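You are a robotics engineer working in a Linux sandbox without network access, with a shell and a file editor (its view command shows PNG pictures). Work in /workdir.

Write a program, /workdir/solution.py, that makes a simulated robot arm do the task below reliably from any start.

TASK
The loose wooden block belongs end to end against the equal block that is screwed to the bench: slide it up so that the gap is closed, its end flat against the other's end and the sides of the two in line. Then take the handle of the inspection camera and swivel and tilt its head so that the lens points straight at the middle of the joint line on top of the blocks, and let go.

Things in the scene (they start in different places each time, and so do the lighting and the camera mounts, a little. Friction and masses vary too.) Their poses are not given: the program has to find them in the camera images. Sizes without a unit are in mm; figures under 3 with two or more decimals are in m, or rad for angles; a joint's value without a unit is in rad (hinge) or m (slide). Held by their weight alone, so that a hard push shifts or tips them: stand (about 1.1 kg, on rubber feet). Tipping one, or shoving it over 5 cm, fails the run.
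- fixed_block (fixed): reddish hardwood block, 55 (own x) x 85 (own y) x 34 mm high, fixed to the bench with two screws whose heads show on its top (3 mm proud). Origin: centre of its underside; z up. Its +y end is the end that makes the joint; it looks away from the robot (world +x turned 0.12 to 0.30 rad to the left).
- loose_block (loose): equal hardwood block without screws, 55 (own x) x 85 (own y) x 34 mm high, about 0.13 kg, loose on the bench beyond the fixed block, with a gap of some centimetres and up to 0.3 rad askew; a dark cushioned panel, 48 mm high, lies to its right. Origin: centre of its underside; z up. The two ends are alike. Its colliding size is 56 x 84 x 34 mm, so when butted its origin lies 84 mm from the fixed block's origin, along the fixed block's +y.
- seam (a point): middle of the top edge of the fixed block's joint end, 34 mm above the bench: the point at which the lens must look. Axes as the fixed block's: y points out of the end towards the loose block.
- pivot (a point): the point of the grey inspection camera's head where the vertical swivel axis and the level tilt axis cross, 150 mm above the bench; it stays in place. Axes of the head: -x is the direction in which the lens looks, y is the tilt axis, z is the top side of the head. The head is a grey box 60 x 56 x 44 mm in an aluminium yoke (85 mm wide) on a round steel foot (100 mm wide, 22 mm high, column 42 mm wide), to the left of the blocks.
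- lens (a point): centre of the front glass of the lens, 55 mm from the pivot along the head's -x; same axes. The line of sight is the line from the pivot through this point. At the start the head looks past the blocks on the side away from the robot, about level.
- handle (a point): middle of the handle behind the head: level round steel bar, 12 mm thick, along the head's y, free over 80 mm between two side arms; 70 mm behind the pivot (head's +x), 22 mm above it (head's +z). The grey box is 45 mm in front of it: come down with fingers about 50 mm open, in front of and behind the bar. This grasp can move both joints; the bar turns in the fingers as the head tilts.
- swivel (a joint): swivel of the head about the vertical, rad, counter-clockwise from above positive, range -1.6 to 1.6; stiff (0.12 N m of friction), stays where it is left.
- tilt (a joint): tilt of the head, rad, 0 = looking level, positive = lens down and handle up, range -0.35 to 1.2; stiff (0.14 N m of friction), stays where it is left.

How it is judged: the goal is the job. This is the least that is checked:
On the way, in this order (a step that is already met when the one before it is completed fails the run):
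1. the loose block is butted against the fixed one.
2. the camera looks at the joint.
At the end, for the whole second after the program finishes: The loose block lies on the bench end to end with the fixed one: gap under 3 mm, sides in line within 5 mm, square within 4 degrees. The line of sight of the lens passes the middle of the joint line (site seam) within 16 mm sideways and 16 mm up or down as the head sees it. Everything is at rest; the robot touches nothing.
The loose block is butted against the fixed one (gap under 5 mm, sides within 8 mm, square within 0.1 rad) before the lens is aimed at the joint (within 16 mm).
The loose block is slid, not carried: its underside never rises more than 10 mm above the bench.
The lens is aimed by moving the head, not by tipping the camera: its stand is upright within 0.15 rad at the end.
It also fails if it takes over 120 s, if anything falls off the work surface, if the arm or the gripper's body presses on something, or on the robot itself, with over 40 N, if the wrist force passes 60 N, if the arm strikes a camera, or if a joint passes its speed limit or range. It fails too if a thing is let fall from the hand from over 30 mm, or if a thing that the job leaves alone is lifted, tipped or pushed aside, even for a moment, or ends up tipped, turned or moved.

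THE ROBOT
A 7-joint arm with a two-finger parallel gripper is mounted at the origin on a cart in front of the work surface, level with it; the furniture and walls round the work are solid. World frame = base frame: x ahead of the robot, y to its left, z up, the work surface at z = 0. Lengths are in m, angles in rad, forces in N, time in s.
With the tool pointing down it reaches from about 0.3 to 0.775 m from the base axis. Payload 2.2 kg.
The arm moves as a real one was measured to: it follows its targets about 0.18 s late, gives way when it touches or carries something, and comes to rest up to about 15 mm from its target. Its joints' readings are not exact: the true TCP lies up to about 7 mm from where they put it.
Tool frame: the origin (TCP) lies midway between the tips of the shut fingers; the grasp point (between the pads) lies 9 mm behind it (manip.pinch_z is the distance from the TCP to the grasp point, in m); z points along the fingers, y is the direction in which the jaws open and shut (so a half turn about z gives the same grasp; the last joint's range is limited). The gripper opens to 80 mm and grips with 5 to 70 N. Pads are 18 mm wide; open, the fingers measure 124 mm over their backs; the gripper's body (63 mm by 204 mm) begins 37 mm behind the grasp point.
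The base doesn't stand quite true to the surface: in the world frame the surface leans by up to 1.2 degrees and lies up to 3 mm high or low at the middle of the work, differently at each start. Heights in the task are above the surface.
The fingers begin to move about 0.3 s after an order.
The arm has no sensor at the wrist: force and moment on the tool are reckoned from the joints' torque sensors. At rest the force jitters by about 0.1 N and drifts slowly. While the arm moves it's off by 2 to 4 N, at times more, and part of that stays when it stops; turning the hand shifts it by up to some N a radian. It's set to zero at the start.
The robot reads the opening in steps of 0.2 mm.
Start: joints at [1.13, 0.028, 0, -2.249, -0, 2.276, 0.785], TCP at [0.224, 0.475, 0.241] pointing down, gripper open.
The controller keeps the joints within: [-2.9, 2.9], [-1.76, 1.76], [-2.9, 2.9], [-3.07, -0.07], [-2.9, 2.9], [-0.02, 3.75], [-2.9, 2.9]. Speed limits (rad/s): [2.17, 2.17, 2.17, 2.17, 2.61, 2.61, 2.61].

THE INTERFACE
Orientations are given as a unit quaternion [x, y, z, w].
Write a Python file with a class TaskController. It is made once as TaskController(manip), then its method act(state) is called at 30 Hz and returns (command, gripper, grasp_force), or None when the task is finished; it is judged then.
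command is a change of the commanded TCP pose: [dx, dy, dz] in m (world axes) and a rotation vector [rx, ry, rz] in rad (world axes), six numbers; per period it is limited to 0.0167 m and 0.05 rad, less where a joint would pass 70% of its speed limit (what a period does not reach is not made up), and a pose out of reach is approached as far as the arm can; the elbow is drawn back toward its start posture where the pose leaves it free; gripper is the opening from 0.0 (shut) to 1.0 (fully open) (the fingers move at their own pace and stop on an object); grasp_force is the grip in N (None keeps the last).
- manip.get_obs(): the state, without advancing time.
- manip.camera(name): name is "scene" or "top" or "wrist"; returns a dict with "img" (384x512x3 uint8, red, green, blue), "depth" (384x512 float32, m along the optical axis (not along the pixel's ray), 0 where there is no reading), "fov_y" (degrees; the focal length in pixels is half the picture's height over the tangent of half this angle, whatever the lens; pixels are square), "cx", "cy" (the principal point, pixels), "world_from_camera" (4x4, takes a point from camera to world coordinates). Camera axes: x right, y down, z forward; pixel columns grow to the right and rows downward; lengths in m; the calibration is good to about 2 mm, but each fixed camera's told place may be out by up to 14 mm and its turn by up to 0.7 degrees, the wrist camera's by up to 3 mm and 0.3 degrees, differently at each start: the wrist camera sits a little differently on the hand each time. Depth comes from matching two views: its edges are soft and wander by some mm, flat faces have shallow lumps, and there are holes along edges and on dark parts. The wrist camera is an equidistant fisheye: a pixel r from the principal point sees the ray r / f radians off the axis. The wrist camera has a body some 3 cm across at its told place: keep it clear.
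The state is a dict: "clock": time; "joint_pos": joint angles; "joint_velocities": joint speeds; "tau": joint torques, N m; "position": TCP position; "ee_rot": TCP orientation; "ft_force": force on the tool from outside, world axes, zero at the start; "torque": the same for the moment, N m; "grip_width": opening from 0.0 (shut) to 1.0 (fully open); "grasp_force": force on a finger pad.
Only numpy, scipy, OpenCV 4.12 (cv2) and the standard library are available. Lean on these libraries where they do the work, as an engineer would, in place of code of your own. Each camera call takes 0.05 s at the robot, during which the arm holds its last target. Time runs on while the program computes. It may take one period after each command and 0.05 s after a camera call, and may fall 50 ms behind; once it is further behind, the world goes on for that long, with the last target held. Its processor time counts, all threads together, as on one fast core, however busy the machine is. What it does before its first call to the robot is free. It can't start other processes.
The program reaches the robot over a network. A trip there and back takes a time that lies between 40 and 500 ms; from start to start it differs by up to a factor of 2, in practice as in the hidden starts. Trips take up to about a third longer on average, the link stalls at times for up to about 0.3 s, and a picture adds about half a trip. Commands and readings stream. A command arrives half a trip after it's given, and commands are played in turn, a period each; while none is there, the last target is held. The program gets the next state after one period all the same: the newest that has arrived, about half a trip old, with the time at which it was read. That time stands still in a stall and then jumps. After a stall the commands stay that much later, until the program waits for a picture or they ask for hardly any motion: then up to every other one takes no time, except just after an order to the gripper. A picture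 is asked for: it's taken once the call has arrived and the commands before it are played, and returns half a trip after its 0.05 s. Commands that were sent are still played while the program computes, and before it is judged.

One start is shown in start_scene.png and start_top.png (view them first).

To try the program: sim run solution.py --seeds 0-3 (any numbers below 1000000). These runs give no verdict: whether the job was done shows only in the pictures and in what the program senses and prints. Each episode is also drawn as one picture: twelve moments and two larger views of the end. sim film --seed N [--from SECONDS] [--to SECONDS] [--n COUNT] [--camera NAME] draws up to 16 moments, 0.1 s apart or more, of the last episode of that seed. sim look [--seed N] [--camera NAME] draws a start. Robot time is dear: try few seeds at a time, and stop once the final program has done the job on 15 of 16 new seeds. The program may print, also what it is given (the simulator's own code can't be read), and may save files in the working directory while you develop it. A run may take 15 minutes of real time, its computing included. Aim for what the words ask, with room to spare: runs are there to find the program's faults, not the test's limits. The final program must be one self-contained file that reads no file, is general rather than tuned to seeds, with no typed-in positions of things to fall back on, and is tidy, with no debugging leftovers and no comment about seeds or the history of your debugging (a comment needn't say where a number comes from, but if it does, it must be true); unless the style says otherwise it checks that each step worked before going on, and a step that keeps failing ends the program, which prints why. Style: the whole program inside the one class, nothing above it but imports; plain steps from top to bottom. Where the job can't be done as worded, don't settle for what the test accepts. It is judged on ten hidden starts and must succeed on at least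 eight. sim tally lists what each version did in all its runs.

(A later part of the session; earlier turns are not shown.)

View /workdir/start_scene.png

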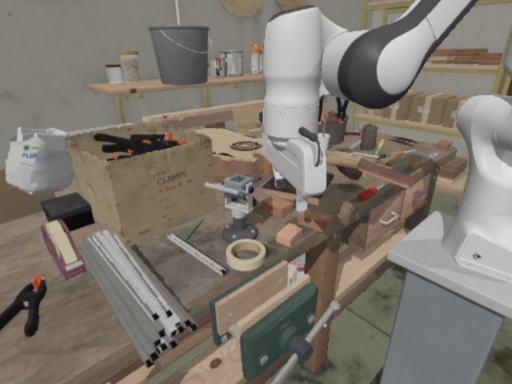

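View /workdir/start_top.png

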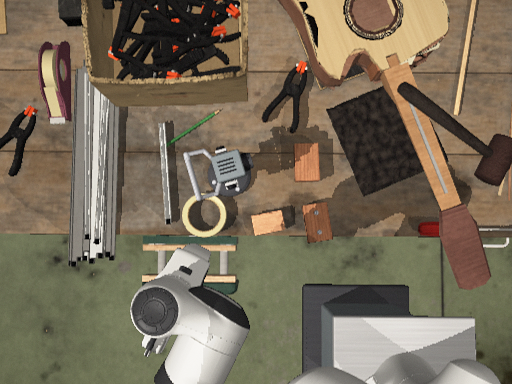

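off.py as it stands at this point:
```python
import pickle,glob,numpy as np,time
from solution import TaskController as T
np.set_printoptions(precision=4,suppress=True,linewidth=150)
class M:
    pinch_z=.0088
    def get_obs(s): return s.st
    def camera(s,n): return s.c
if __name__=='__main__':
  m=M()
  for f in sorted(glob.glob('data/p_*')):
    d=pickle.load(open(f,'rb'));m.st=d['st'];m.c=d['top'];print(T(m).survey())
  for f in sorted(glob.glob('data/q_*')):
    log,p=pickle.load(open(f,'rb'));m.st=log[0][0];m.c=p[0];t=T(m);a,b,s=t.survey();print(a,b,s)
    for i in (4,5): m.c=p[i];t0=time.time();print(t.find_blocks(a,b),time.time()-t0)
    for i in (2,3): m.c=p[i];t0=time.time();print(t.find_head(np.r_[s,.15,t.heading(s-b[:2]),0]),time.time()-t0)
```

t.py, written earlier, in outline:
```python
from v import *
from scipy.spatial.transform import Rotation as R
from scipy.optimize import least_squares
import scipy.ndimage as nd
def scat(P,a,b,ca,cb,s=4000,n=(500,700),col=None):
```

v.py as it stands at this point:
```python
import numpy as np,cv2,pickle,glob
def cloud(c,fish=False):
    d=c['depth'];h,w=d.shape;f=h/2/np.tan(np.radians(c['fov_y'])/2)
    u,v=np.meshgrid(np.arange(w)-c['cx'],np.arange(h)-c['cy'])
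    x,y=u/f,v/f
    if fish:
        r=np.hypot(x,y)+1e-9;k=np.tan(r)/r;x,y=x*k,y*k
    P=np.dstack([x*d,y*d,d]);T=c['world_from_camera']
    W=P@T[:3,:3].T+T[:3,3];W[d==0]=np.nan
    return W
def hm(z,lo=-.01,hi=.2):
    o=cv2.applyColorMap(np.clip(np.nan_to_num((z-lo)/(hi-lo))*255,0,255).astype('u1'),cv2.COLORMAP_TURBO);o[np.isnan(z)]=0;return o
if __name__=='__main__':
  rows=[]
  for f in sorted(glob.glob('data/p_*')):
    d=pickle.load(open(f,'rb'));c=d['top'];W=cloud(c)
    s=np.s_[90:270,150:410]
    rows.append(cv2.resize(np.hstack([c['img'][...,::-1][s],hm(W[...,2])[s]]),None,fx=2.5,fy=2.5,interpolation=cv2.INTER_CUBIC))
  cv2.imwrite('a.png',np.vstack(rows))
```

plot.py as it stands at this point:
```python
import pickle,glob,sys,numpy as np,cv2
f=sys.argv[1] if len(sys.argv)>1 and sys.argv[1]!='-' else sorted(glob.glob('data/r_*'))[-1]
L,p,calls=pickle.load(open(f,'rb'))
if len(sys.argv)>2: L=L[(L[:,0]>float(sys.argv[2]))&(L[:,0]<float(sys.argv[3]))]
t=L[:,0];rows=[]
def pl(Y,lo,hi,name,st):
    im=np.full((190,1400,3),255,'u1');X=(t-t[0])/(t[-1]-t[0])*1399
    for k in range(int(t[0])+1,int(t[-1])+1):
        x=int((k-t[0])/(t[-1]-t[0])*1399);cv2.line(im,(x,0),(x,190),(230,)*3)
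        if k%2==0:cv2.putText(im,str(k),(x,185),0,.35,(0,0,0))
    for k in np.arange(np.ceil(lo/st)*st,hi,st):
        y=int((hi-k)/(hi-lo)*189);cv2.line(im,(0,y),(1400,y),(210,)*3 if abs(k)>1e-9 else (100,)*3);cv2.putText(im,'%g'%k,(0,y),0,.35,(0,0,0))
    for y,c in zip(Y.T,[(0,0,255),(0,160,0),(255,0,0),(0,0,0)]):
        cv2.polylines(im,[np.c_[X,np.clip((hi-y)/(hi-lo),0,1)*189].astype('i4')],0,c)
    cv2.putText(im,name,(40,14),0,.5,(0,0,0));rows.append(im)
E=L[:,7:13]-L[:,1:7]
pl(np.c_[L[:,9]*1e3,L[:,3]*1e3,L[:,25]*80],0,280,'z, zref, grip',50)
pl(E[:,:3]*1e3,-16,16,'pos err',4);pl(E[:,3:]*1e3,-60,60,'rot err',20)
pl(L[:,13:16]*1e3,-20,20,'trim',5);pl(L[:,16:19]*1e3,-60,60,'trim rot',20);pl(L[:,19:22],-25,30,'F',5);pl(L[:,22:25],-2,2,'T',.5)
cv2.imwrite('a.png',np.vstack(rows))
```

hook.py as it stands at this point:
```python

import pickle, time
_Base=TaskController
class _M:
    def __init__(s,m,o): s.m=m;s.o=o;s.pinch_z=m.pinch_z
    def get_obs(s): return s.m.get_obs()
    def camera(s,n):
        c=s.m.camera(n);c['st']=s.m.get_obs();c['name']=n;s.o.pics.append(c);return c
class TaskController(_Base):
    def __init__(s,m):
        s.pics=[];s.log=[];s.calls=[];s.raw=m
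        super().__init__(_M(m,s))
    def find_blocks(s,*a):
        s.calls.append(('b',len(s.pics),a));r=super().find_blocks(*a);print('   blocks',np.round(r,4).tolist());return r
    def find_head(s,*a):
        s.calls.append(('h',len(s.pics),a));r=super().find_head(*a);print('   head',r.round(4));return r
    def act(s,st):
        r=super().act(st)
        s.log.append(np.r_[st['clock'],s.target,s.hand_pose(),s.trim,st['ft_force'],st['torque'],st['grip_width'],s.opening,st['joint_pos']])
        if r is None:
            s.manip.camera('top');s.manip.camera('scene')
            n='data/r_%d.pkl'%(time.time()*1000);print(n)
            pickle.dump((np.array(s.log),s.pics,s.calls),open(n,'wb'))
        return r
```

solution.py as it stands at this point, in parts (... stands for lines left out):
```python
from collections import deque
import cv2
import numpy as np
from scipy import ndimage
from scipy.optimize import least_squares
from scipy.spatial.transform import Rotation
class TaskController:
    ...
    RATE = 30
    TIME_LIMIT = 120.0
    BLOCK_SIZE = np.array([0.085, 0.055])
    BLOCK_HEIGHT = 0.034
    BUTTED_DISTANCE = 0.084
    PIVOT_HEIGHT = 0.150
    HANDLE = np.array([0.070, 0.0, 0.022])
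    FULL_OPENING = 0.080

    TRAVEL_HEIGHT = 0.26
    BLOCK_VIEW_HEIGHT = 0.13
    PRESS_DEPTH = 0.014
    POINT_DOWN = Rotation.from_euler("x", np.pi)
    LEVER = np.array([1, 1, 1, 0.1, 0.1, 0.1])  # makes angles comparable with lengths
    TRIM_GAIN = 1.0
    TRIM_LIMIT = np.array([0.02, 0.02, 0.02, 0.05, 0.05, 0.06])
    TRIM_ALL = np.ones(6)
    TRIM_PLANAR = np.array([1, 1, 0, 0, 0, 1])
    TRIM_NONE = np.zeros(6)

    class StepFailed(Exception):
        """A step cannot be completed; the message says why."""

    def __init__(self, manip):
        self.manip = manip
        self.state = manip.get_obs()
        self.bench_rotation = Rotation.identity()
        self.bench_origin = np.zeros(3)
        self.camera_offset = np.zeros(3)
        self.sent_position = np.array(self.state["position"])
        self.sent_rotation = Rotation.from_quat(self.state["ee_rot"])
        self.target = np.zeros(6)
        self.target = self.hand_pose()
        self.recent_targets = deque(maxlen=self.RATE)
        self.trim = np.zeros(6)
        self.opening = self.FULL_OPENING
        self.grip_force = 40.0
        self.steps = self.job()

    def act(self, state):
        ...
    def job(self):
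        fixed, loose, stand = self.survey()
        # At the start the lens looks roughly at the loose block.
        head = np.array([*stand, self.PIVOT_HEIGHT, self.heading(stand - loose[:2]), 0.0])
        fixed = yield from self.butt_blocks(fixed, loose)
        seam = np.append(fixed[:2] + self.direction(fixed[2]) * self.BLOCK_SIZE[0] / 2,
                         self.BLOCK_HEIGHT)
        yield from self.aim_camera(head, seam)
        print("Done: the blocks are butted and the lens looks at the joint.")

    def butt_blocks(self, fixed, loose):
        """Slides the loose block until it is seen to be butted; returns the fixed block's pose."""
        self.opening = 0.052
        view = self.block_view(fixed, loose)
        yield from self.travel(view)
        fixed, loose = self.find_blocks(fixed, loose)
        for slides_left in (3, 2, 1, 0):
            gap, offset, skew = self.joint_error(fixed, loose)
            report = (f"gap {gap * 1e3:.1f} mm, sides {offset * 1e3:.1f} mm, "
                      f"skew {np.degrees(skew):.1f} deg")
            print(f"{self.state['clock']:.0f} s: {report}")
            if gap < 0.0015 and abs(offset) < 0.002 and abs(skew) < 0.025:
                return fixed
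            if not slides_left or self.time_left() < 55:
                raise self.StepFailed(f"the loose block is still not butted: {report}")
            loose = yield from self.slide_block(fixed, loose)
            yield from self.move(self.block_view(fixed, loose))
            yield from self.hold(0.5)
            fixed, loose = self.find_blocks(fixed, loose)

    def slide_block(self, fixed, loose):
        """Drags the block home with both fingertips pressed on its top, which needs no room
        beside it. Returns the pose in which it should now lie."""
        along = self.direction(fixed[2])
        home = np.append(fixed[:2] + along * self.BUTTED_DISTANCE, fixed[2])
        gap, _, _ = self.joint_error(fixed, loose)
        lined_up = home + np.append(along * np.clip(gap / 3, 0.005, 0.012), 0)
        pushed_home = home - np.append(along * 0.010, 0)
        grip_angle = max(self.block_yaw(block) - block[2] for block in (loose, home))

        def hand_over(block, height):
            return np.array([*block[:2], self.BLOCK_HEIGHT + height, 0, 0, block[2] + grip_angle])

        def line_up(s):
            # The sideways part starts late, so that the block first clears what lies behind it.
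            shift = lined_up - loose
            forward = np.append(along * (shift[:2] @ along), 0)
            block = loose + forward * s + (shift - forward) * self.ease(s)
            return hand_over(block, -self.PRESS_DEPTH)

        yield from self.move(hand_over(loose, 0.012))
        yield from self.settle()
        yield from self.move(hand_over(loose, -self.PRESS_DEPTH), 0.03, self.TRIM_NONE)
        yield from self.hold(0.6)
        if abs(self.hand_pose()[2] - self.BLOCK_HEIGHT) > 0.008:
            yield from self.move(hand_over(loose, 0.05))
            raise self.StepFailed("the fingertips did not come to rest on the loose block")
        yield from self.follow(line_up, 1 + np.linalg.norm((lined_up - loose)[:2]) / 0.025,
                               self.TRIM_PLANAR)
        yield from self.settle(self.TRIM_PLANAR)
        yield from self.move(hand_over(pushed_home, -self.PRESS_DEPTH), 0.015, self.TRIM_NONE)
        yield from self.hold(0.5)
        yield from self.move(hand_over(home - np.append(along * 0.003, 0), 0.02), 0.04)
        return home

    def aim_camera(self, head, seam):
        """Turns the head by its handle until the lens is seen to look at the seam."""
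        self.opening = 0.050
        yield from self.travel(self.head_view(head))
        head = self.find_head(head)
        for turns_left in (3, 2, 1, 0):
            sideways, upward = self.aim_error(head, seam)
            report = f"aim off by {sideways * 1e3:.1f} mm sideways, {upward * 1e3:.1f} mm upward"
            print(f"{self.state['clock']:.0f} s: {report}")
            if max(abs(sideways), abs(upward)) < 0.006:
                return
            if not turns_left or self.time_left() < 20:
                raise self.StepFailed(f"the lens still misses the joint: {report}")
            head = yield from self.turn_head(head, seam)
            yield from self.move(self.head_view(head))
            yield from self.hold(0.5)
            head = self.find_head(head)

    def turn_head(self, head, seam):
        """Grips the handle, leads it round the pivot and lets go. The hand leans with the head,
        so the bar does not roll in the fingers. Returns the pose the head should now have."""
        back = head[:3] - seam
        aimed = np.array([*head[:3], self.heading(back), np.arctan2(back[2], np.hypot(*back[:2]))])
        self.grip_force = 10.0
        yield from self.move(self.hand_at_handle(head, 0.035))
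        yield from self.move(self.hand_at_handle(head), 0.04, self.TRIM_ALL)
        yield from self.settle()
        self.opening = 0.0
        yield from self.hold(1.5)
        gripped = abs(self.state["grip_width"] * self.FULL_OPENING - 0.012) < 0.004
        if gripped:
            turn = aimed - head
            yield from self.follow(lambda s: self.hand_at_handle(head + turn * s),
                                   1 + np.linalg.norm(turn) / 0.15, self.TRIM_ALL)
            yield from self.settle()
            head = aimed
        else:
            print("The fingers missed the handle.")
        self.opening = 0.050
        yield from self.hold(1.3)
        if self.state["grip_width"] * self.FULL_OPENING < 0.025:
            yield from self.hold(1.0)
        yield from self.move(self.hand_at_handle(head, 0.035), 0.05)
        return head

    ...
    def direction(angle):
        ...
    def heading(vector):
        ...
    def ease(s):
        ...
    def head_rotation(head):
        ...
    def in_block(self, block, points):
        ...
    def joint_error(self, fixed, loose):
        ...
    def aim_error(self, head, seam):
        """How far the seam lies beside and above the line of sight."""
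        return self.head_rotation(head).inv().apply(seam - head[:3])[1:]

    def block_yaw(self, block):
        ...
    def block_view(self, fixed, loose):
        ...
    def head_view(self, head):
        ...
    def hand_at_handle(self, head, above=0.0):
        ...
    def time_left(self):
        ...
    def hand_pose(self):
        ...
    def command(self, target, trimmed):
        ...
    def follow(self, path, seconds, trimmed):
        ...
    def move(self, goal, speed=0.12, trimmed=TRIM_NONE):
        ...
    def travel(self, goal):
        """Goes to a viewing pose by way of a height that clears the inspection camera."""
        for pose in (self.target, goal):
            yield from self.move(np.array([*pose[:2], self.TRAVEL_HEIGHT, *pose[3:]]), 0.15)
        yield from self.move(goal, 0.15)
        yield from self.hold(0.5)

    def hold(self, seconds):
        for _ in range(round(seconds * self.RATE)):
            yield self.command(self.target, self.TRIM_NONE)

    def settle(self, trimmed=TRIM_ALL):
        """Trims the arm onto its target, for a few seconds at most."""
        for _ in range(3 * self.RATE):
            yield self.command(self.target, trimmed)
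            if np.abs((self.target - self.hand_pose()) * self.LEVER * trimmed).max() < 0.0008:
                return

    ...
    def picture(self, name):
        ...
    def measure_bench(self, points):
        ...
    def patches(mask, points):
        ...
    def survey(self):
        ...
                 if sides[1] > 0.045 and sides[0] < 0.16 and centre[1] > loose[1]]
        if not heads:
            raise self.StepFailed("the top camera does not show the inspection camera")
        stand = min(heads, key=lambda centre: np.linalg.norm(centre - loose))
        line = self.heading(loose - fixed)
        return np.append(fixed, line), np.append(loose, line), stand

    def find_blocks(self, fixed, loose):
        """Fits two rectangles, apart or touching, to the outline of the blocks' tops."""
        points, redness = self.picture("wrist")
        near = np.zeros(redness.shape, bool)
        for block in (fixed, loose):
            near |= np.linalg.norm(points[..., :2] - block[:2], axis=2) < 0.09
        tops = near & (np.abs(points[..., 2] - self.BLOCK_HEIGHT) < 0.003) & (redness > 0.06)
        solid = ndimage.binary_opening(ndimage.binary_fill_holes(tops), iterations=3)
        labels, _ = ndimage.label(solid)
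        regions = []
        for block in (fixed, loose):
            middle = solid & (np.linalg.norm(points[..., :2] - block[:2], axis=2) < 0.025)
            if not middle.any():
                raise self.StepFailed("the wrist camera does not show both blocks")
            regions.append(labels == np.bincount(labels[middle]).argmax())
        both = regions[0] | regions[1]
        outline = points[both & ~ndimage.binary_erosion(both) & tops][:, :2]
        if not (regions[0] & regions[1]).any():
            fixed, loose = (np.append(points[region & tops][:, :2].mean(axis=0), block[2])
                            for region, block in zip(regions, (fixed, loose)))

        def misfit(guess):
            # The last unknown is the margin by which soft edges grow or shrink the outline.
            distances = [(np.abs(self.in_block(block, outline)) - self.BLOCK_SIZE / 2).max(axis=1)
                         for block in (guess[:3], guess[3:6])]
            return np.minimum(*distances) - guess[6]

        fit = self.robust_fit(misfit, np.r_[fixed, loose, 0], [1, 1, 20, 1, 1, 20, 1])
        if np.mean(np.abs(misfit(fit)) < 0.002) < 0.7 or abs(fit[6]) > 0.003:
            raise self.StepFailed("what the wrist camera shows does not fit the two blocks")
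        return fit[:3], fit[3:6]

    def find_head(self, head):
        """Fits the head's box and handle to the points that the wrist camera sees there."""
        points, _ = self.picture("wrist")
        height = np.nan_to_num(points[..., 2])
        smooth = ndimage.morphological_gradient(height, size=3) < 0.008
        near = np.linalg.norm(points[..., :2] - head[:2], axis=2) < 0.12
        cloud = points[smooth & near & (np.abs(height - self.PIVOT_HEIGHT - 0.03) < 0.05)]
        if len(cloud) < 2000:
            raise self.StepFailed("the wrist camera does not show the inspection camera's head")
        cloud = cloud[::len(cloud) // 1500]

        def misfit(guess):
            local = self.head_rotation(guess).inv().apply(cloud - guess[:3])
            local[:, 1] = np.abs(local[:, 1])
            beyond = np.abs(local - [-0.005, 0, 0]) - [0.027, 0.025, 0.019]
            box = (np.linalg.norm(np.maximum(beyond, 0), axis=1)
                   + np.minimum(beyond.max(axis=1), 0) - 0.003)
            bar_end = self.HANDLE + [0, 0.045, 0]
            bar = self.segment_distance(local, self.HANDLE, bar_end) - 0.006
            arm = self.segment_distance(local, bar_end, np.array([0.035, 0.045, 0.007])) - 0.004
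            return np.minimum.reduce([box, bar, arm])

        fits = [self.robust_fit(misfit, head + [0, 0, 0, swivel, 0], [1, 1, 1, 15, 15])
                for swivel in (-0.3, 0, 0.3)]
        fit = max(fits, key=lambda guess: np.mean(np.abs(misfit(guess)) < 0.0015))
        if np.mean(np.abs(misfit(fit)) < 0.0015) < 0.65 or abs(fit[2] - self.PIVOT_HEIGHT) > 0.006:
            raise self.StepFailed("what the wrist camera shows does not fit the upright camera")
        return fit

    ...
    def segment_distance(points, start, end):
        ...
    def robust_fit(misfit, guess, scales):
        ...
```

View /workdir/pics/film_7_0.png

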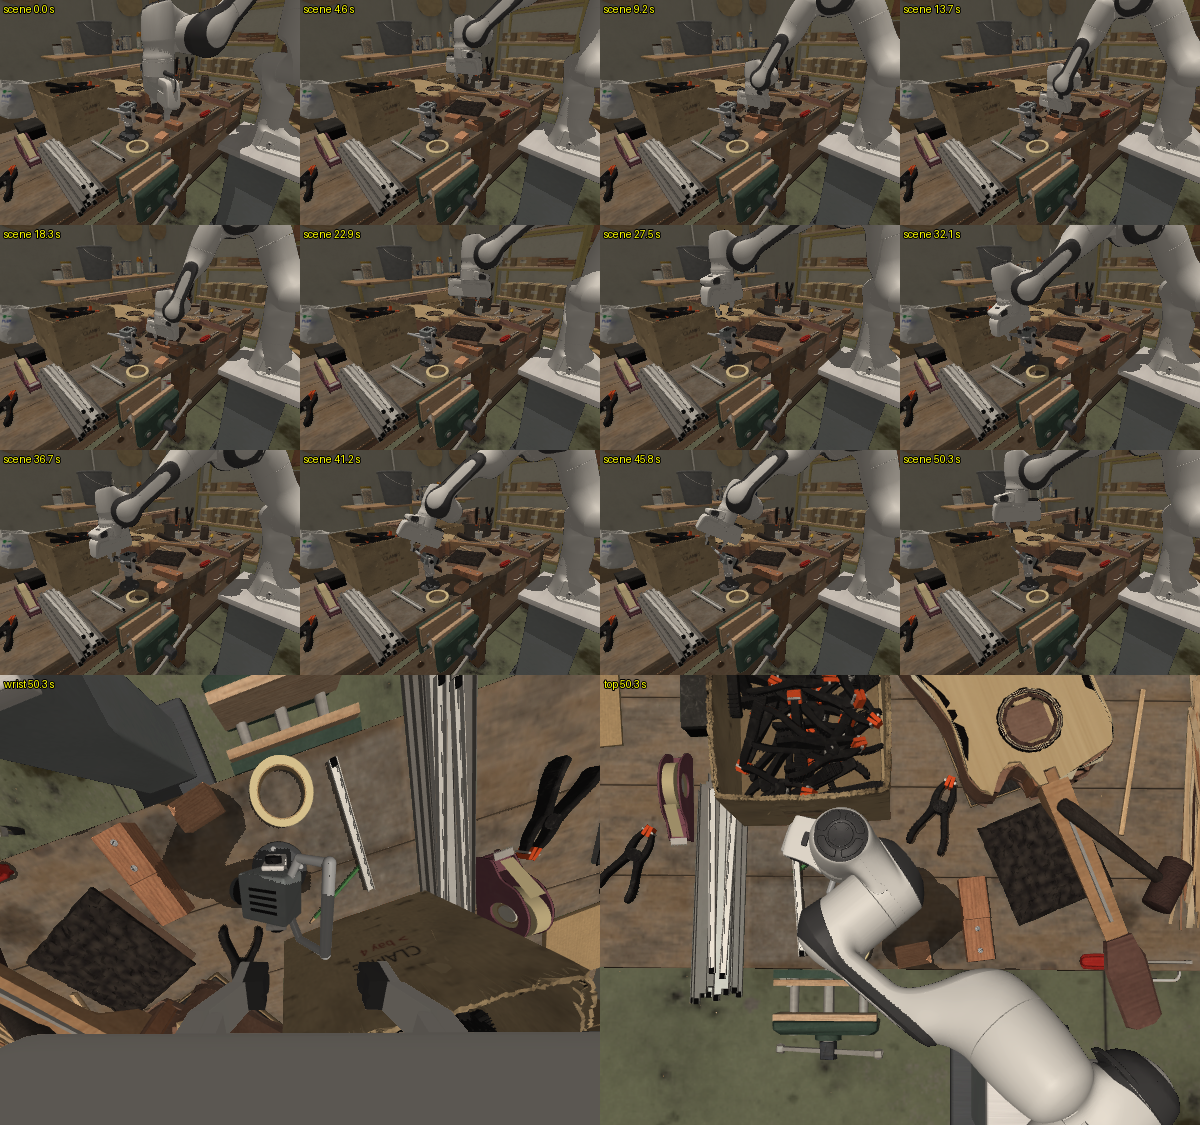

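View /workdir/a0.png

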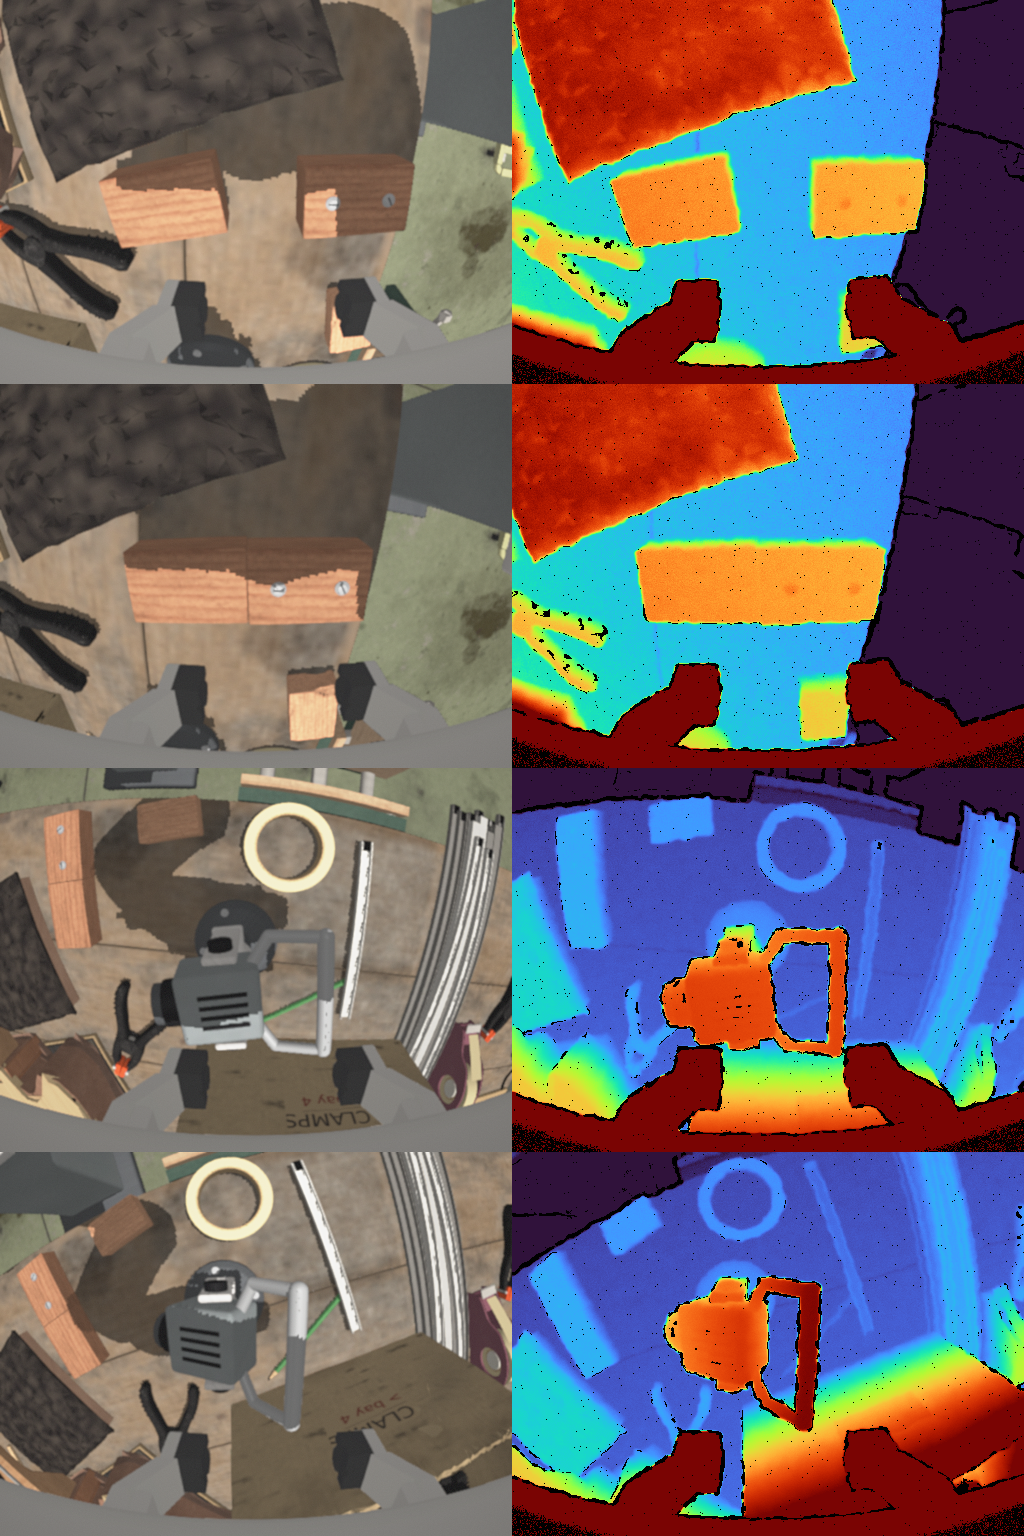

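```bash
cd /workdir; cat > off2.py <<'E'
from off import *
from t import scat,hm
import cv2,sys
from scipy.spatial.transform import Rotation as R
out=[]
for f in sorted(glob.glob('data/r_*'))[-int(sys.argv[1]):]:
    L,p,calls=pickle.load(open(f,'rb'));m=M();m.st=p[0]['st'];t=T(m)
    for k,i,a in calls:
        m.c=p[i]
        if k=='b': B=t.find_blocks(*a);print('b',*B,np.array(t.joint_error(*B))*1e3,t.bench_rotation.as_rotvec(),t.bench_origin[2].round(4))
        else:
            h=t.find_head(*a);print('h',h,t.bench_rotation.as_rotvec(),t.bench_origin[2].round(4),'vel',abs(p[i]['st']['joint_velocities']).max().round(3))
            try: b=t.find_blocks(*B);print('    ',*b,np.array(t.joint_error(*b))*1e3)
            except Exception as e: print(e)
            P,_=t.picture('wrist');P=P.reshape(-1,3);P=P[np.linalg.norm(P[:,:2]-h[:2],axis=1)<.1]
            Q=P[(P[:,2]>.11)&(P[:,2]<.23)];Lc=t.head_rotation(h).inv().apply(Q-h[:3]);F=P[(P[:,2]>.018)&(P[:,2]<.1)]-h[:3]
            out.append(np.hstack([scat(Lc,0,1,.01,0,n=(450,560),col=hm(Lc[:,2:],-.02,.03)[:,0]),scat(Lc,0,2,0.01,0,n=(450,560)),scat(F,0,1,0,0,n=(450,460))]))
cv2.imwrite('a.png',np.vstack(out[-4:]))
E
python3 off2.py 1
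```

View /workdir/a.png

```text
b [0.4005 0.1765 0.1226] [0.5386 0.192  0.2676] [ 54.9281  -1.5714 144.9995] [ 0.0084 -0.0217  0.    ] -0.0052
b [0.3995 0.1775 0.1288] [0.4813 0.1868 0.1277] [-1.7264 -1.2795 -1.0723] [ 0.0104 -0.0209  0.    ] -0.0045
h [ 0.5101  0.3944  0.149   1.7737 -0.0964] [ 0.0048 -0.026   0.    ] -0.0033 vel 0.009
     [0.4057 0.1796 0.1216] [0.4878 0.1888 0.1601] [-1.4307 -0.8747 38.4657]
h [0.5074 0.3967 0.1484 1.2742 0.4965] [ 0.0026 -0.0241  0.    ] -0.0018 vel 0.01
     [0.4059 0.1785 0.1283] [0.487  0.187  0.1261] [-2.4802 -1.9866 -2.169 ]
```

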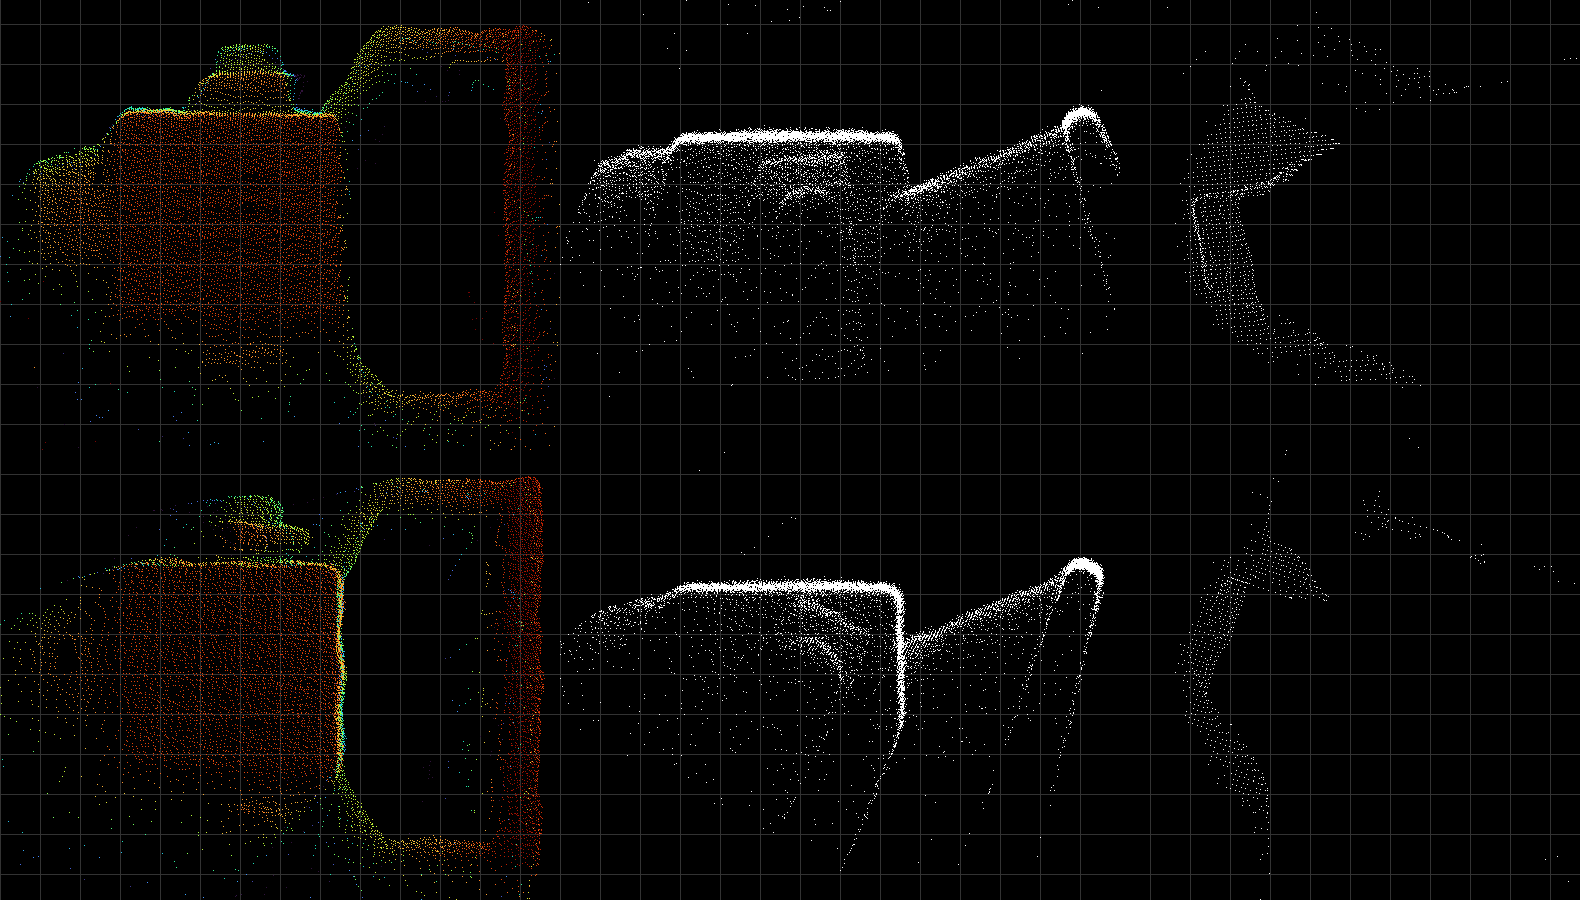

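```bash
cd /workdir; python3 - <<'E'
s=open('solution.py').read()
def rep(a,b,n=1):
    global s
    assert s.count(a)==n,(a,s.count(a));s=s.replace(a,b)
rep("        self.camera_offset = np.zeros(3)\n","")
rep("""      head:  [x""","""      seam:  [x, y, heading] of the middle of the joint line and the blocks' long axis
      head:  [x""")
rep("[0.02, 0.02, 0.02, 0.05, 0.05, 0.06]","[0.03, 0.02, 0.02, 0.07, 0.05, 0.06]")
rep("TRIM_PLANAR = np.array([1, 1, 0, 0, 0, 1])","TRIM_SLIDING = np.array([1, 1, 0, 1, 0, 1])")
s=s.replace("TRIM_PLANAR","TRIM_SLIDING")
rep("""        fixed = yield from self.butt_blocks(fixed, loose)
        seam = np.append(fixed[:2] + self.direction(fixed[2]) * self.BLOCK_SIZE[0] / 2,
                         self.BLOCK_HEIGHT)
""","""        seam = yield from self.butt_blocks(fixed, loose)
""")
rep("returns the fixed block's pose.","returns the seam.")
rep("""        view = self.block_view(fixed, loose)
        yield from self.travel(view)
        fixed, loose = self.find_blocks(fixed, loose)
        for slides_left in (3, 2, 1, 0):
""","""        yield from self.travel(self.block_view(fixed, loose))
        for slides_left in (3, 2, 1, 0):
            yield from self.hold(0.6)
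            fixed, loose = self.find_blocks(self.picture("wrist"), fixed, loose)
""")
rep("                return fixed\n","                return (fixed + loose) / 2\n")
rep("""            yield from self.hold(0.5)
            fixed, loose = self.find_blocks(fixed, loose)
""","")
rep("""        yield from self.hold(0.5)
        yield from self.move(hand_over(home - np.append(along * 0.003, 0), 0.02), 0.04)
""","""        yield from self.hold(0.9)
        yield from self.relax()
        yield from self.move(self.target + [0, 0, 0.025, 0, 0, 0], 0.04)
""")
rep("""        head = self.find_head(head)
        for turns_left in (3, 2, 1, 0):
""","""        for turns_left in (3, 2, 1, 0):
            yield from self.hold(0.6)
            picture = self.picture("wrist")
            head, seam = self.find_head(picture, head), self.find_seam(picture, seam)
""")
rep("""            yield from self.hold(0.5)
            head = self.find_head(head)
""","")
rep("back = head[:3] - seam\n","back = head[:3] - [*seam[:2], self.BLOCK_HEIGHT]\n")
rep("return self.head_rotation(head).inv().apply(seam - head[:3])[1:]","return self.head_rotation(head).inv().apply([*seam[:2], self.BLOCK_HEIGHT] - head[:3])[1:]")
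rep("self.grip_force = 10.0","self.grip_force = 7.0")
rep("""        yield from self.move(self.hand_at_handle(head), 0.04, self.TRIM_ALL)
""","""        yield from self.hold(0.5)
        yield from self.move(self.hand_at_handle(head), 0.015, self.TRIM_ALL)
""")
rep("1 + np.linalg.norm(turn) / 0.15","1 + np.linalg.norm(turn) / 0.10")
rep("""        self.opening = 0.050
        yield from self.hold(1.3)
""","""        yield from self.relax()
        self.opening = 0.050
        yield from self.hold(1.3)
""")
rep("""        yield from self.move(goal, 0.15)
        yield from self.hold(0.5)
""","""        yield from self.move(goal, 0.15)
""")
rep("""    def settle(self""","""    def relax(self):
        \"\"\"Brings the target to where the hand is, so that the arm does not spring when freed.\"\"\"
        self.target, self.trim = self.target + self.trim, np.zeros(6)
        yield from self.move(self.hand_pose(), 0.04)

    def settle(self""")
rep("range(3 * self.RATE)","range(4 * self.RATE)")
a=s.index("    def find_blocks(");b=s.index("    def find_head(")
s=s[:a]+'''    def block_tops(self, picture, place):
        """Mask of the block's top, or of the two touching tops, that lies at a place."""
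        points, redness = picture
        tops = (np.abs(points[..., 2] - self.BLOCK_HEIGHT) < 0.003) & (redness > 0.06)
        solid = ndimage.binary_opening(ndimage.binary_fill_holes(tops), iterations=3)
        labels, _ = ndimage.label(solid)
        middle = solid & (np.linalg.norm(points[..., :2] - place[:2], axis=2) < 0.025)
        if not middle.any():
            raise self.StepFailed("the wrist camera does not show both blocks")
        return labels == np.bincount(labels[middle]).argmax()

    def fit_rectangles(self, points, mask, rectangles, size):
        """Fits rectangles of one size, apart or touching, to the outline of a mask."""
        hidden = ndimage.binary_dilation(points[..., 2] > self.BLOCK_HEIGHT + 0.008, iterations=4)
        edge = mask & ~ndimage.binary_erosion(mask, border_value=1)
        outline = points[edge & ~hidden & np.isfinite(points[..., 2])][:, :2]
        if len(outline) < 100:
            raise self.StepFailed("too little of the blocks' outline is in view")

        def misfit(guess):
            # The last unknown is the margin by which soft edges grow or shrink the outline.
            distances = [(np.abs(self.in_block(rectangle, outline)) - size / 2).max(axis=1)
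                         for rectangle in guess[:-1].reshape(-1, 3)]
            return np.min(distances, axis=0) - guess[-1]

        fit = self.robust_fit(misfit, np.append(rectangles, 0), [1, 1, 20] * len(rectangles) + [1])
        if np.mean(np.abs(misfit(fit)) < 0.0025) < 0.65 or abs(fit[-1]) > 0.004:
            raise self.StepFailed("what the wrist camera shows does not fit the two blocks")
        return fit[:-1].reshape(-1, 3)

    def find_blocks(self, picture, fixed, loose):
        points, _ = picture
        tops = [self.block_tops(picture, block) for block in (fixed, loose)]
        if not (tops[0] & tops[1]).any():
            fixed, loose = (np.append(np.nanmean(points[top][:, :2], axis=0), block[2])
                            for top, block in zip(tops, (fixed, loose)))
        return self.fit_rectangles(points, tops[0] | tops[1], [fixed, loose], self.BLOCK_SIZE)

    def find_seam(self, picture, seam):
        """The butted blocks make one long rectangle, and the seam is its centre."""
        points, _ = picture
        half = self.direction(seam[2]) * self.BUTTED_DISTANCE / 2
        tops = self.block_tops(picture, seam[:2] - half) | self.block_tops(picture, seam[:2] + half)
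        size = self.BLOCK_SIZE + [self.BUTTED_DISTANCE, 0]
        return self.fit_rectangles(points, tops, [seam], size)[0]

'''+s[b:]
rep("def find_head(self, head):","def find_head(self, picture, head):")
rep("""points, _ = self.picture("wrist")""","points, _ = picture")
open('solution.py','w').write(s)
h=open('hook.py').read()
h=h.replace("len(s.pics),a)","len(s.pics)-1,a[1:])").replace("    def act(","""    def find_seam(s,*a):
        r=super().find_seam(*a);print('   seam',r.round(4));return r
    def relax(s):
        s.manip.camera('wrist');s.calls.append(('x',len(s.pics)-1,(s.target,)))
        yield from super().relax()
    def act(""")
open('hook.py','w').write(h)
E
cat > arc.py <<'E'
from off import *
import sys
from scipy.spatial.transform import Rotation as R
for f in sorted(glob.glob('data/r_*'))[-int(sys.argv[1]):]:
    L,p,calls=pickle.load(open(f,'rb'));m=M();m.st=p[0]['st'];t=T(m);print(f)
    c=p[1];from v import cloud
    W=cloud(c,True);P=W[np.isfinite(W[...,0])];st=c['st'];Q=(P-st['position'])@R.from_quat(st['ee_rot']).as_matrix()
    F=Q[(abs(Q[:,0])<.006)&(abs(Q[:,1])<.03)&(Q[:,2]>-.016)&(Q[:,2]<-.005)];G=Q[(abs(Q[:,0])<.02)&(abs(abs(Q[:,1])-.031)<.003)&(Q[:,2]>-.016)&(Q[:,2]<-.005)]
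    print('  finger mid y %.1f x %.1f'%((np.median(F[F[:,1]>0,1])+np.median(F[F[:,1]<0,1]))*500,np.median(G[:,0])*1e3))
    g=(L[:,25]<.17);seg=np.flatnonzero(np.diff(np.r_[0,g,0])).reshape(-1,2)
    for a,b in seg:
        def piv(X): return X[:,:3]-R.from_euler('ZY',np.c_[X[:,5]-np.pi/2,X[:,3]]).apply([.07,0,.022-.0088])
        pv=piv(L[a:a+1,1:7])[0];H=L[a:b,7:13]
        bar=H[:,:3]+R.from_euler('xyz',H[:,3:]).apply([0,0,.0088])-pv
        rad=(np.linalg.norm(bar,axis=1)-np.hypot(.07,.022))*1e3;tan=(np.arctan2(bar[:,1],bar[:,0])-H[:,5]+np.pi/2)*72
        tl=np.arcsin(bar[:,2]/.0734)-np.arctan2(22,70)+H[:,3]
        i=np.linspace(0,b-a-1,12).astype(int)
        print('  rad',rad[i].round(1));print('  tan',tan[i].round(1));print('  tlt',(tl[i]*73).round(1));print('  pit',(H[i,4]*1e3).round());print('  Fz ',L[a:b,21][i].round(1))
    for k,i,a in calls:
        if k=='x' and a[0][2]>.1:
            m.c=p[i];pic=t.picture('wrist');h=np.r_[piv(a[0][None])[0],a[0][5]-np.pi/2,-a[0][3]]
            try: print('  held: want',h,'seen',t.find_head(pic,h))
            except Exception as e: print(e)
E
cat solution.py hook.py > dev.py; sim run dev.py --seeds 1-3; python3 arc.py 3; python3 plot.py
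```

View /workdir/a.png

```text
seed 1: ran (89.83 s, 0.85 s of it while the program computed)
  peaks (forces smoothed over 0.04 s; joint_speed as a share of its limit): {'wrist_N': 13.81, 'joint_speed': 0.65}
  printed:
       blocks [[0.3949, 0.1994, 0.2985], [0.5096, 0.2425, 0.2409]]
    5 s: gap 38.2 mm, sides 7.4 mm, skew -3.3 deg
       blocks [[0.3956, 0.1993, 0.2906], [0.4748, 0.2213, 0.3002]]
    24 s: gap -1.9 mm, sides -1.7 mm, skew 0.5 deg
       head [0.5106 0.3705 0.1503 1.7518 0.0955]
       seam [0.4383 0.2065 0.2683]
    32 s: aim off by 100.6 mm sideways, -101.6 mm upward
       head [0.5153 0.3644 0.1502 1.2441 0.5907]
       seam [0.4372 0.2052 0.2676]
    57 s: aim off by 22.9 mm sideways, 1.5 mm upward
    The fingers missed the handle.
       head [0.5154 0.3641 0.1502 1.244  0.3009]
       seam [0.4374 0.2053 0.2681]
    72 s: aim off by 23.0 mm sideways, -59.0 mm upward
    The fingers missed the handle.
       head [ 0.5151  0.3631  0.1504  1.2449 -0.076 ]
       seam [0.4375 0.2047 0.2715]
    86 s: aim off by 22.9 mm sideways, -129.3 mm upward
    Stopped: the lens still misses the joint: aim off by 22.9 mm sideways, -129.3 mm upward
    data/r_1799219589188.pkl
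seed 2: ran (62.43 s, 0.33 s of it while the program computed)
  peaks (forces smoothed over 0.04 s; joint_speed as a share of its limit): {'wrist_N': 16.07, 'joint_speed': 0.37}
  printed:
       blocks [[0.3776, 0.1792, 0.1469], [0.5104, 0.1998, -0.1249]]
    5 s: gap 50.3 mm, sides 0.9 mm, skew -15.6 deg
       blocks [[0.3776, 0.1802, 0.1386], [0.4607, 0.188, 0.1259]]
    24 s: gap -0.6 mm, sides -3.8 mm, skew -0.7 deg
       blocks [[0.3773, 0.18, 0.1426], [0.4696, 0.1933, 0.1273]]
    41 s: gap 9.2 mm, sides 0.1 mm, skew -0.9 deg
       blocks [[0.3779, 0.1803, 0.1376], [0.4601, 0.1941, 0.1414]]
    58 s: gap -0.6 mm, sides 2.4 mm, skew 0.2 deg
    Stopped: the loose block is still not butted: gap -0.6 mm, sides 2.4 mm, skew 0.2 deg
    data/r_1799219517856.pkl
seed 3: ran (61.67 s, 0.33 s of it while the program computed)
  peaks (forces smoothed over 0.04 s; joint_speed as a share of its limit): {'wrist_N': 15.92, 'joint_speed': 0.38}
  printed:
       blocks [[0.3694, 0.1757, 0.229], [0.4858, 0.2155, 0.0214]]
    5 s: gap 38.4 mm, sides 12.3 mm, skew -11.9 deg
       blocks [[0.3695, 0.1764, 0.2315], [0.4507, 0.1934, 0.2316]]
    24 s: gap -1.0 mm, sides -2.0 mm, skew 0.0 deg
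       blocks [[0.369, 0.1761, 0.2375], [0.4582, 0.1969, 0.2239]]
    41 s: gap 7.6 mm, sides -0.8 mm, skew -0.8 deg
       blocks [[0.3689, 0.1761, 0.2319], [0.4573, 0.1997, 0.2166]]
    58 s: gap 7.5 mm, sides 2.7 mm, skew -0.9 deg
    Stopped: the loose block is still not butted: gap 7.5 mm, sides 2.7 mm, skew -0.9 deg
    data/r_1799219512826.pkl
seed 1 drawn, picture: /workdir/pics/film_10_1.png
seed 2 drawn, picture: /workdir/pics/film_10_2.png
seed 3 drawn, picture: /workdir/pics/film_10_3.png
3 run
data/r_1799219512826.pkl
  finger mid y -0.6 x 9.4
data/r_1799219517856.pkl
  finger mid y -0.4 x 6.6
data/r_1799219589188.pkl
  finger mid y -2.6 x 7.6
  rad [ 2.6  3.5  1.3 -2.6 -2.4 -2.6 -2.7 -2.  -1.1 -1.  -0.3 -0.7]
  tan [ 0.4  0.9 -0.9 -7.4 -3.6 -1.2  2.1  2.5  1.3  1.3  0.2 -1.3]
  tlt [-0.5 -1.1 -1.8 -3.4 -2.9 -2.2 -2.6 -2.4 -1.2 -1.   0.1 -0.2]
  pit [  5.   4.  -1.  -0.   7.   1. -10. -10.  -3.  -3.   8.   8.]
  Fz  [ 0.2  2.4  2.5 -0.7 -0.7 -2.2 -1.3 -2.1 -1.9 -1.  -2.   1.6]
  rad [-6.2 -5.2 -5.  -5.  -5.  -5.  -5.  -4.9 -4.6 -4.4 -4.4 -4.4]
  tan [-2.  -0.4 -0.3 -0.5 -0.5 -0.5 -0.5 -0.4 -0.3 -0.1 -0.1 -0.1]
  tlt [-11.7 -11.6 -11.4 -11.5 -11.5 -11.5 -11.5 -11.2 -10.8 -10.4 -10.4 -10.3]
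  pit [-13. -14. -13. -13. -13. -13. -13. -12. -11. -10. -10. -10.]
  Fz  [1.7 2.3 2.9 2.8 2.8 2.8 2.7 2.7 1.9 2.  2.4 2.7]
  rad [-6.  -5.6 -5.3 -5.3 -5.3 -5.3 -5.3 -5.3 -5.3 -5.3 -5.3 -5.3]
  tan [-2.5 -2.8 -3.  -3.  -3.  -3.  -3.  -3.  -3.  -2.9 -2.9 -2.9]
  tlt [-12.5 -12.2 -11.9 -11.9 -11.9 -11.9 -11.9 -11.9 -11.9 -11.9 -11.9 -11.9]
  pit [-12. -12. -11. -11. -11. -11. -11. -11. -11. -12. -12. -12.]
  Fz  [1.  1.7 1.7 1.8 1.7 1.6 1.8 1.8 1.5 1.4 1.2 1.1]
what the wrist camera shows does not fit the upright camera
what the wrist camera shows does not fit the upright camera
what the wrist camera shows does not fit the upright camera
```

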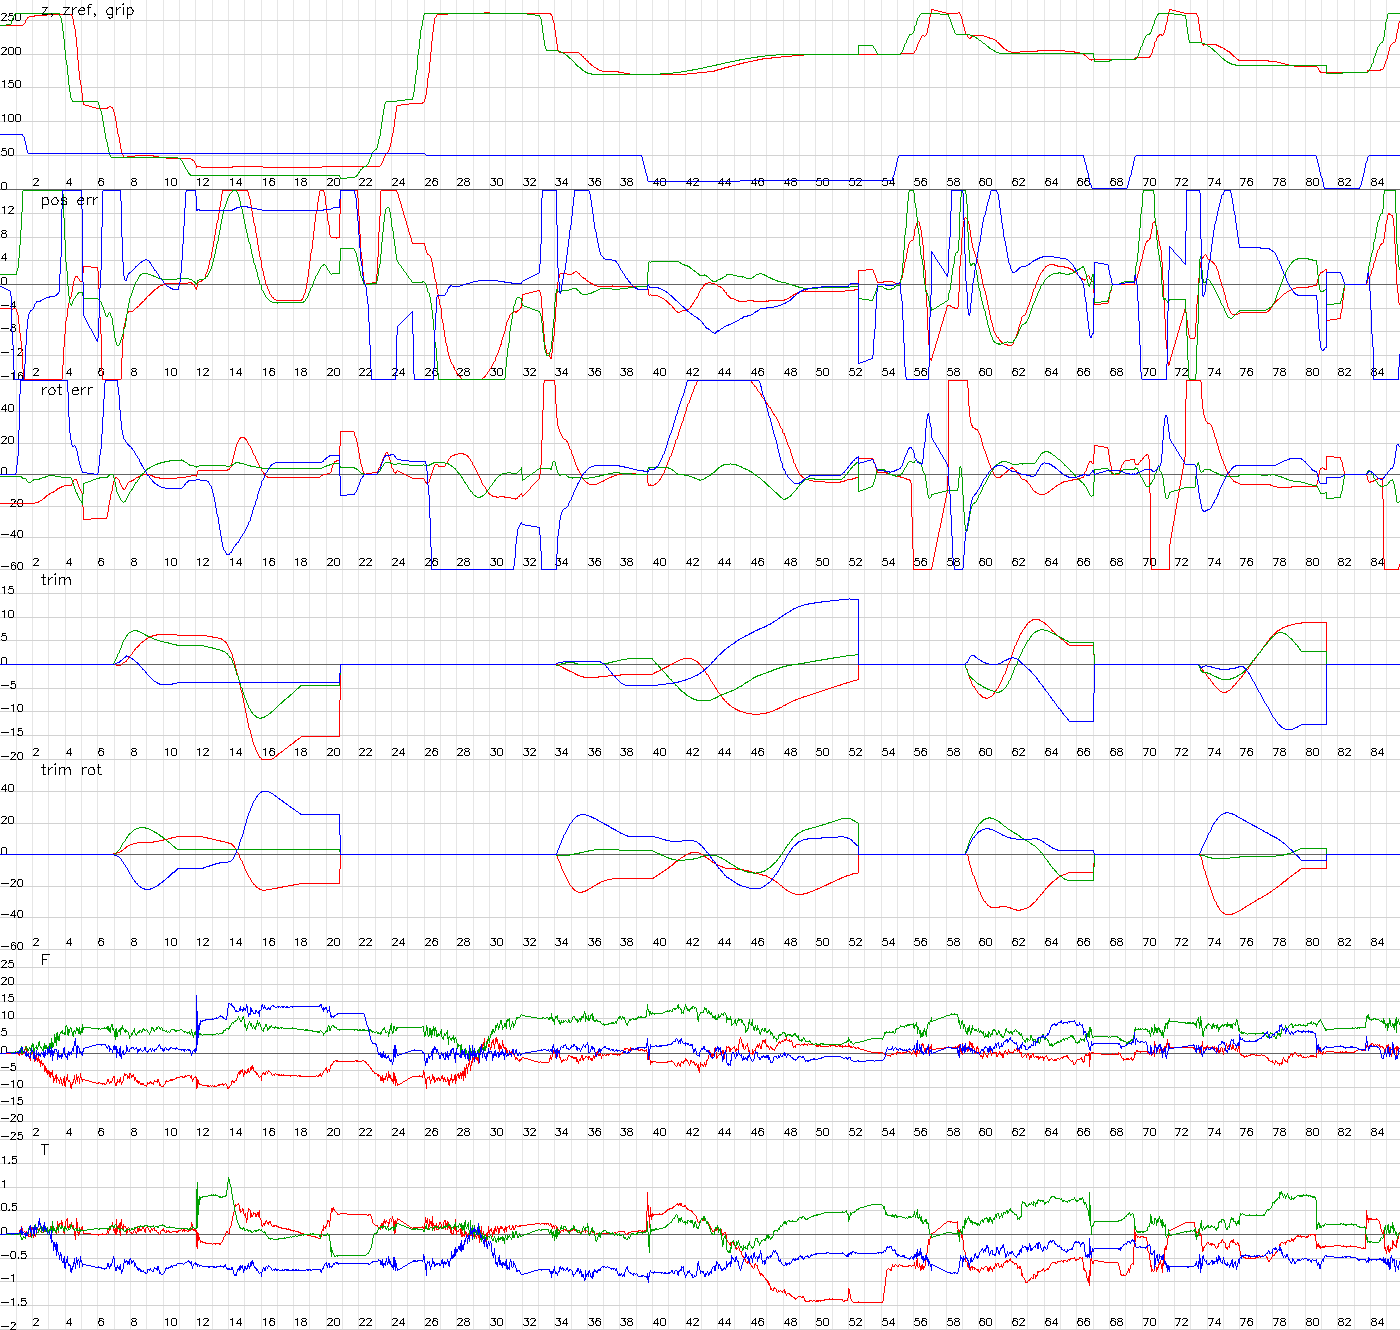

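```bash
cd /workdir; cat > idn.py <<'E'
import pickle,glob,numpy as np
from scipy.spatial.transform import Rotation as R
from scipy.optimize import least_squares
from off import M,T
DH=[(0,.333,0),(0,0,-1),(0,.316,1),(.0825,0,1),(-.0825,.384,-1),(0,0,1),(.088,0,1)]
def fk(q,tool=.107+.1034+.0088):
    Tm=np.eye(4);A=[];O=[]
    for (a,d,al),th in zip(DH,q):
        al*=np.pi/2;ca,sa,c,s=np.cos(al),np.sin(al),np.cos(th),np.sin(th)
        Tm=Tm@np.array([[c,-s,0,a],[s*ca,c*ca,-sa,-sa*d],[s*sa,c*sa,ca,ca*d],[0,0,0,1]]);A.append(Tm[:3,2]);O.append(Tm[:3,3])
    p=Tm[:3,3]+Tm[:3,2]*tool;A=np.array(A);O=np.array(O)
    return p,Tm[:3,:3]@R.from_euler('z',-np.pi/4).as_matrix(),np.vstack([np.cross(A,p-O).T,A.T])
if __name__=='__main__':
  log,_=pickle.load(open(sorted(glob.glob('data/q_*'))[0],'rb'))
  for i in (0,200,400,600):
    st=log[i][0];p,r,J=fk(st['joint_pos']);print((p-st['position'])*1e3,(R.from_matrix(r)*R.from_quat(st['ee_rot']).inv()).as_rotvec())
  import cv2
  # joint-space command minus measured, null part dropped
  rows=[];Q=np.array([l[0]['joint_pos'] for l in log]);t=np.array([l[0]['clock'] for l in log]);V=np.array([l[0]['joint_velocities'] for l in log])
  print(np.round(np.diff(t)[np.abs(np.diff(t)-1/30)>.002],2))
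  for lag in range(12,24,1):
    X=[];Y=[]
    for i in range(lag,len(log)):
        if np.abs(np.diff(t[i-lag:i+1])-1/30).max()>.1: continue
        st=log[i][0];p,r,J=fk(Q[i]);_,pc,yw=log[i-lag]
        e=np.r_[pc-st['position'],(R.from_euler('z',yw)*R.from_euler('x',np.pi)*R.from_quat(st['ee_rot']).inv()).as_rotvec()]
        if np.abs(V[i]).max()<.02: continue
        w=np.array([1,1,1,.3,.3,.3]);X.append(np.c_[J*np.tanh(V[i]/.01),J*V[i]]*w[:,None]);Y.append(e*w)
    X=np.vstack(X);Y=np.concatenate(Y);k=np.linalg.lstsq(X,Y,rcond=None)[0];print(lag,k[:7]*1e3,k[7:],np.std(X@k-Y)*1e3)
  for i in range(len(log)-135,len(log),6): print(round(t[i],2),((Q[i]-Q[-135])*1e3).round(1),((log[i][1]-log[-135][1])*1e3).round(1))
E
python3 idn.py
```

```text
[ 0. -0.  0.] [-0. -0.  0.]
[ 0. -0.  0.] [0. 0. 0.]
[ 0. -0.  0.] [0. 0. 0.]
Traceback (most recent call last):
  File "/workdir/idn.py", line 16, in <module>
    st=log[i][0];p,r,J=fk(st['joint_pos']);print((p-st['position'])*1e3,(R.from_matrix(r)*R.from_quat(st['ee_rot']).inv()).as_rotvec())
       ~~~^^^
IndexError: list index out of range
```

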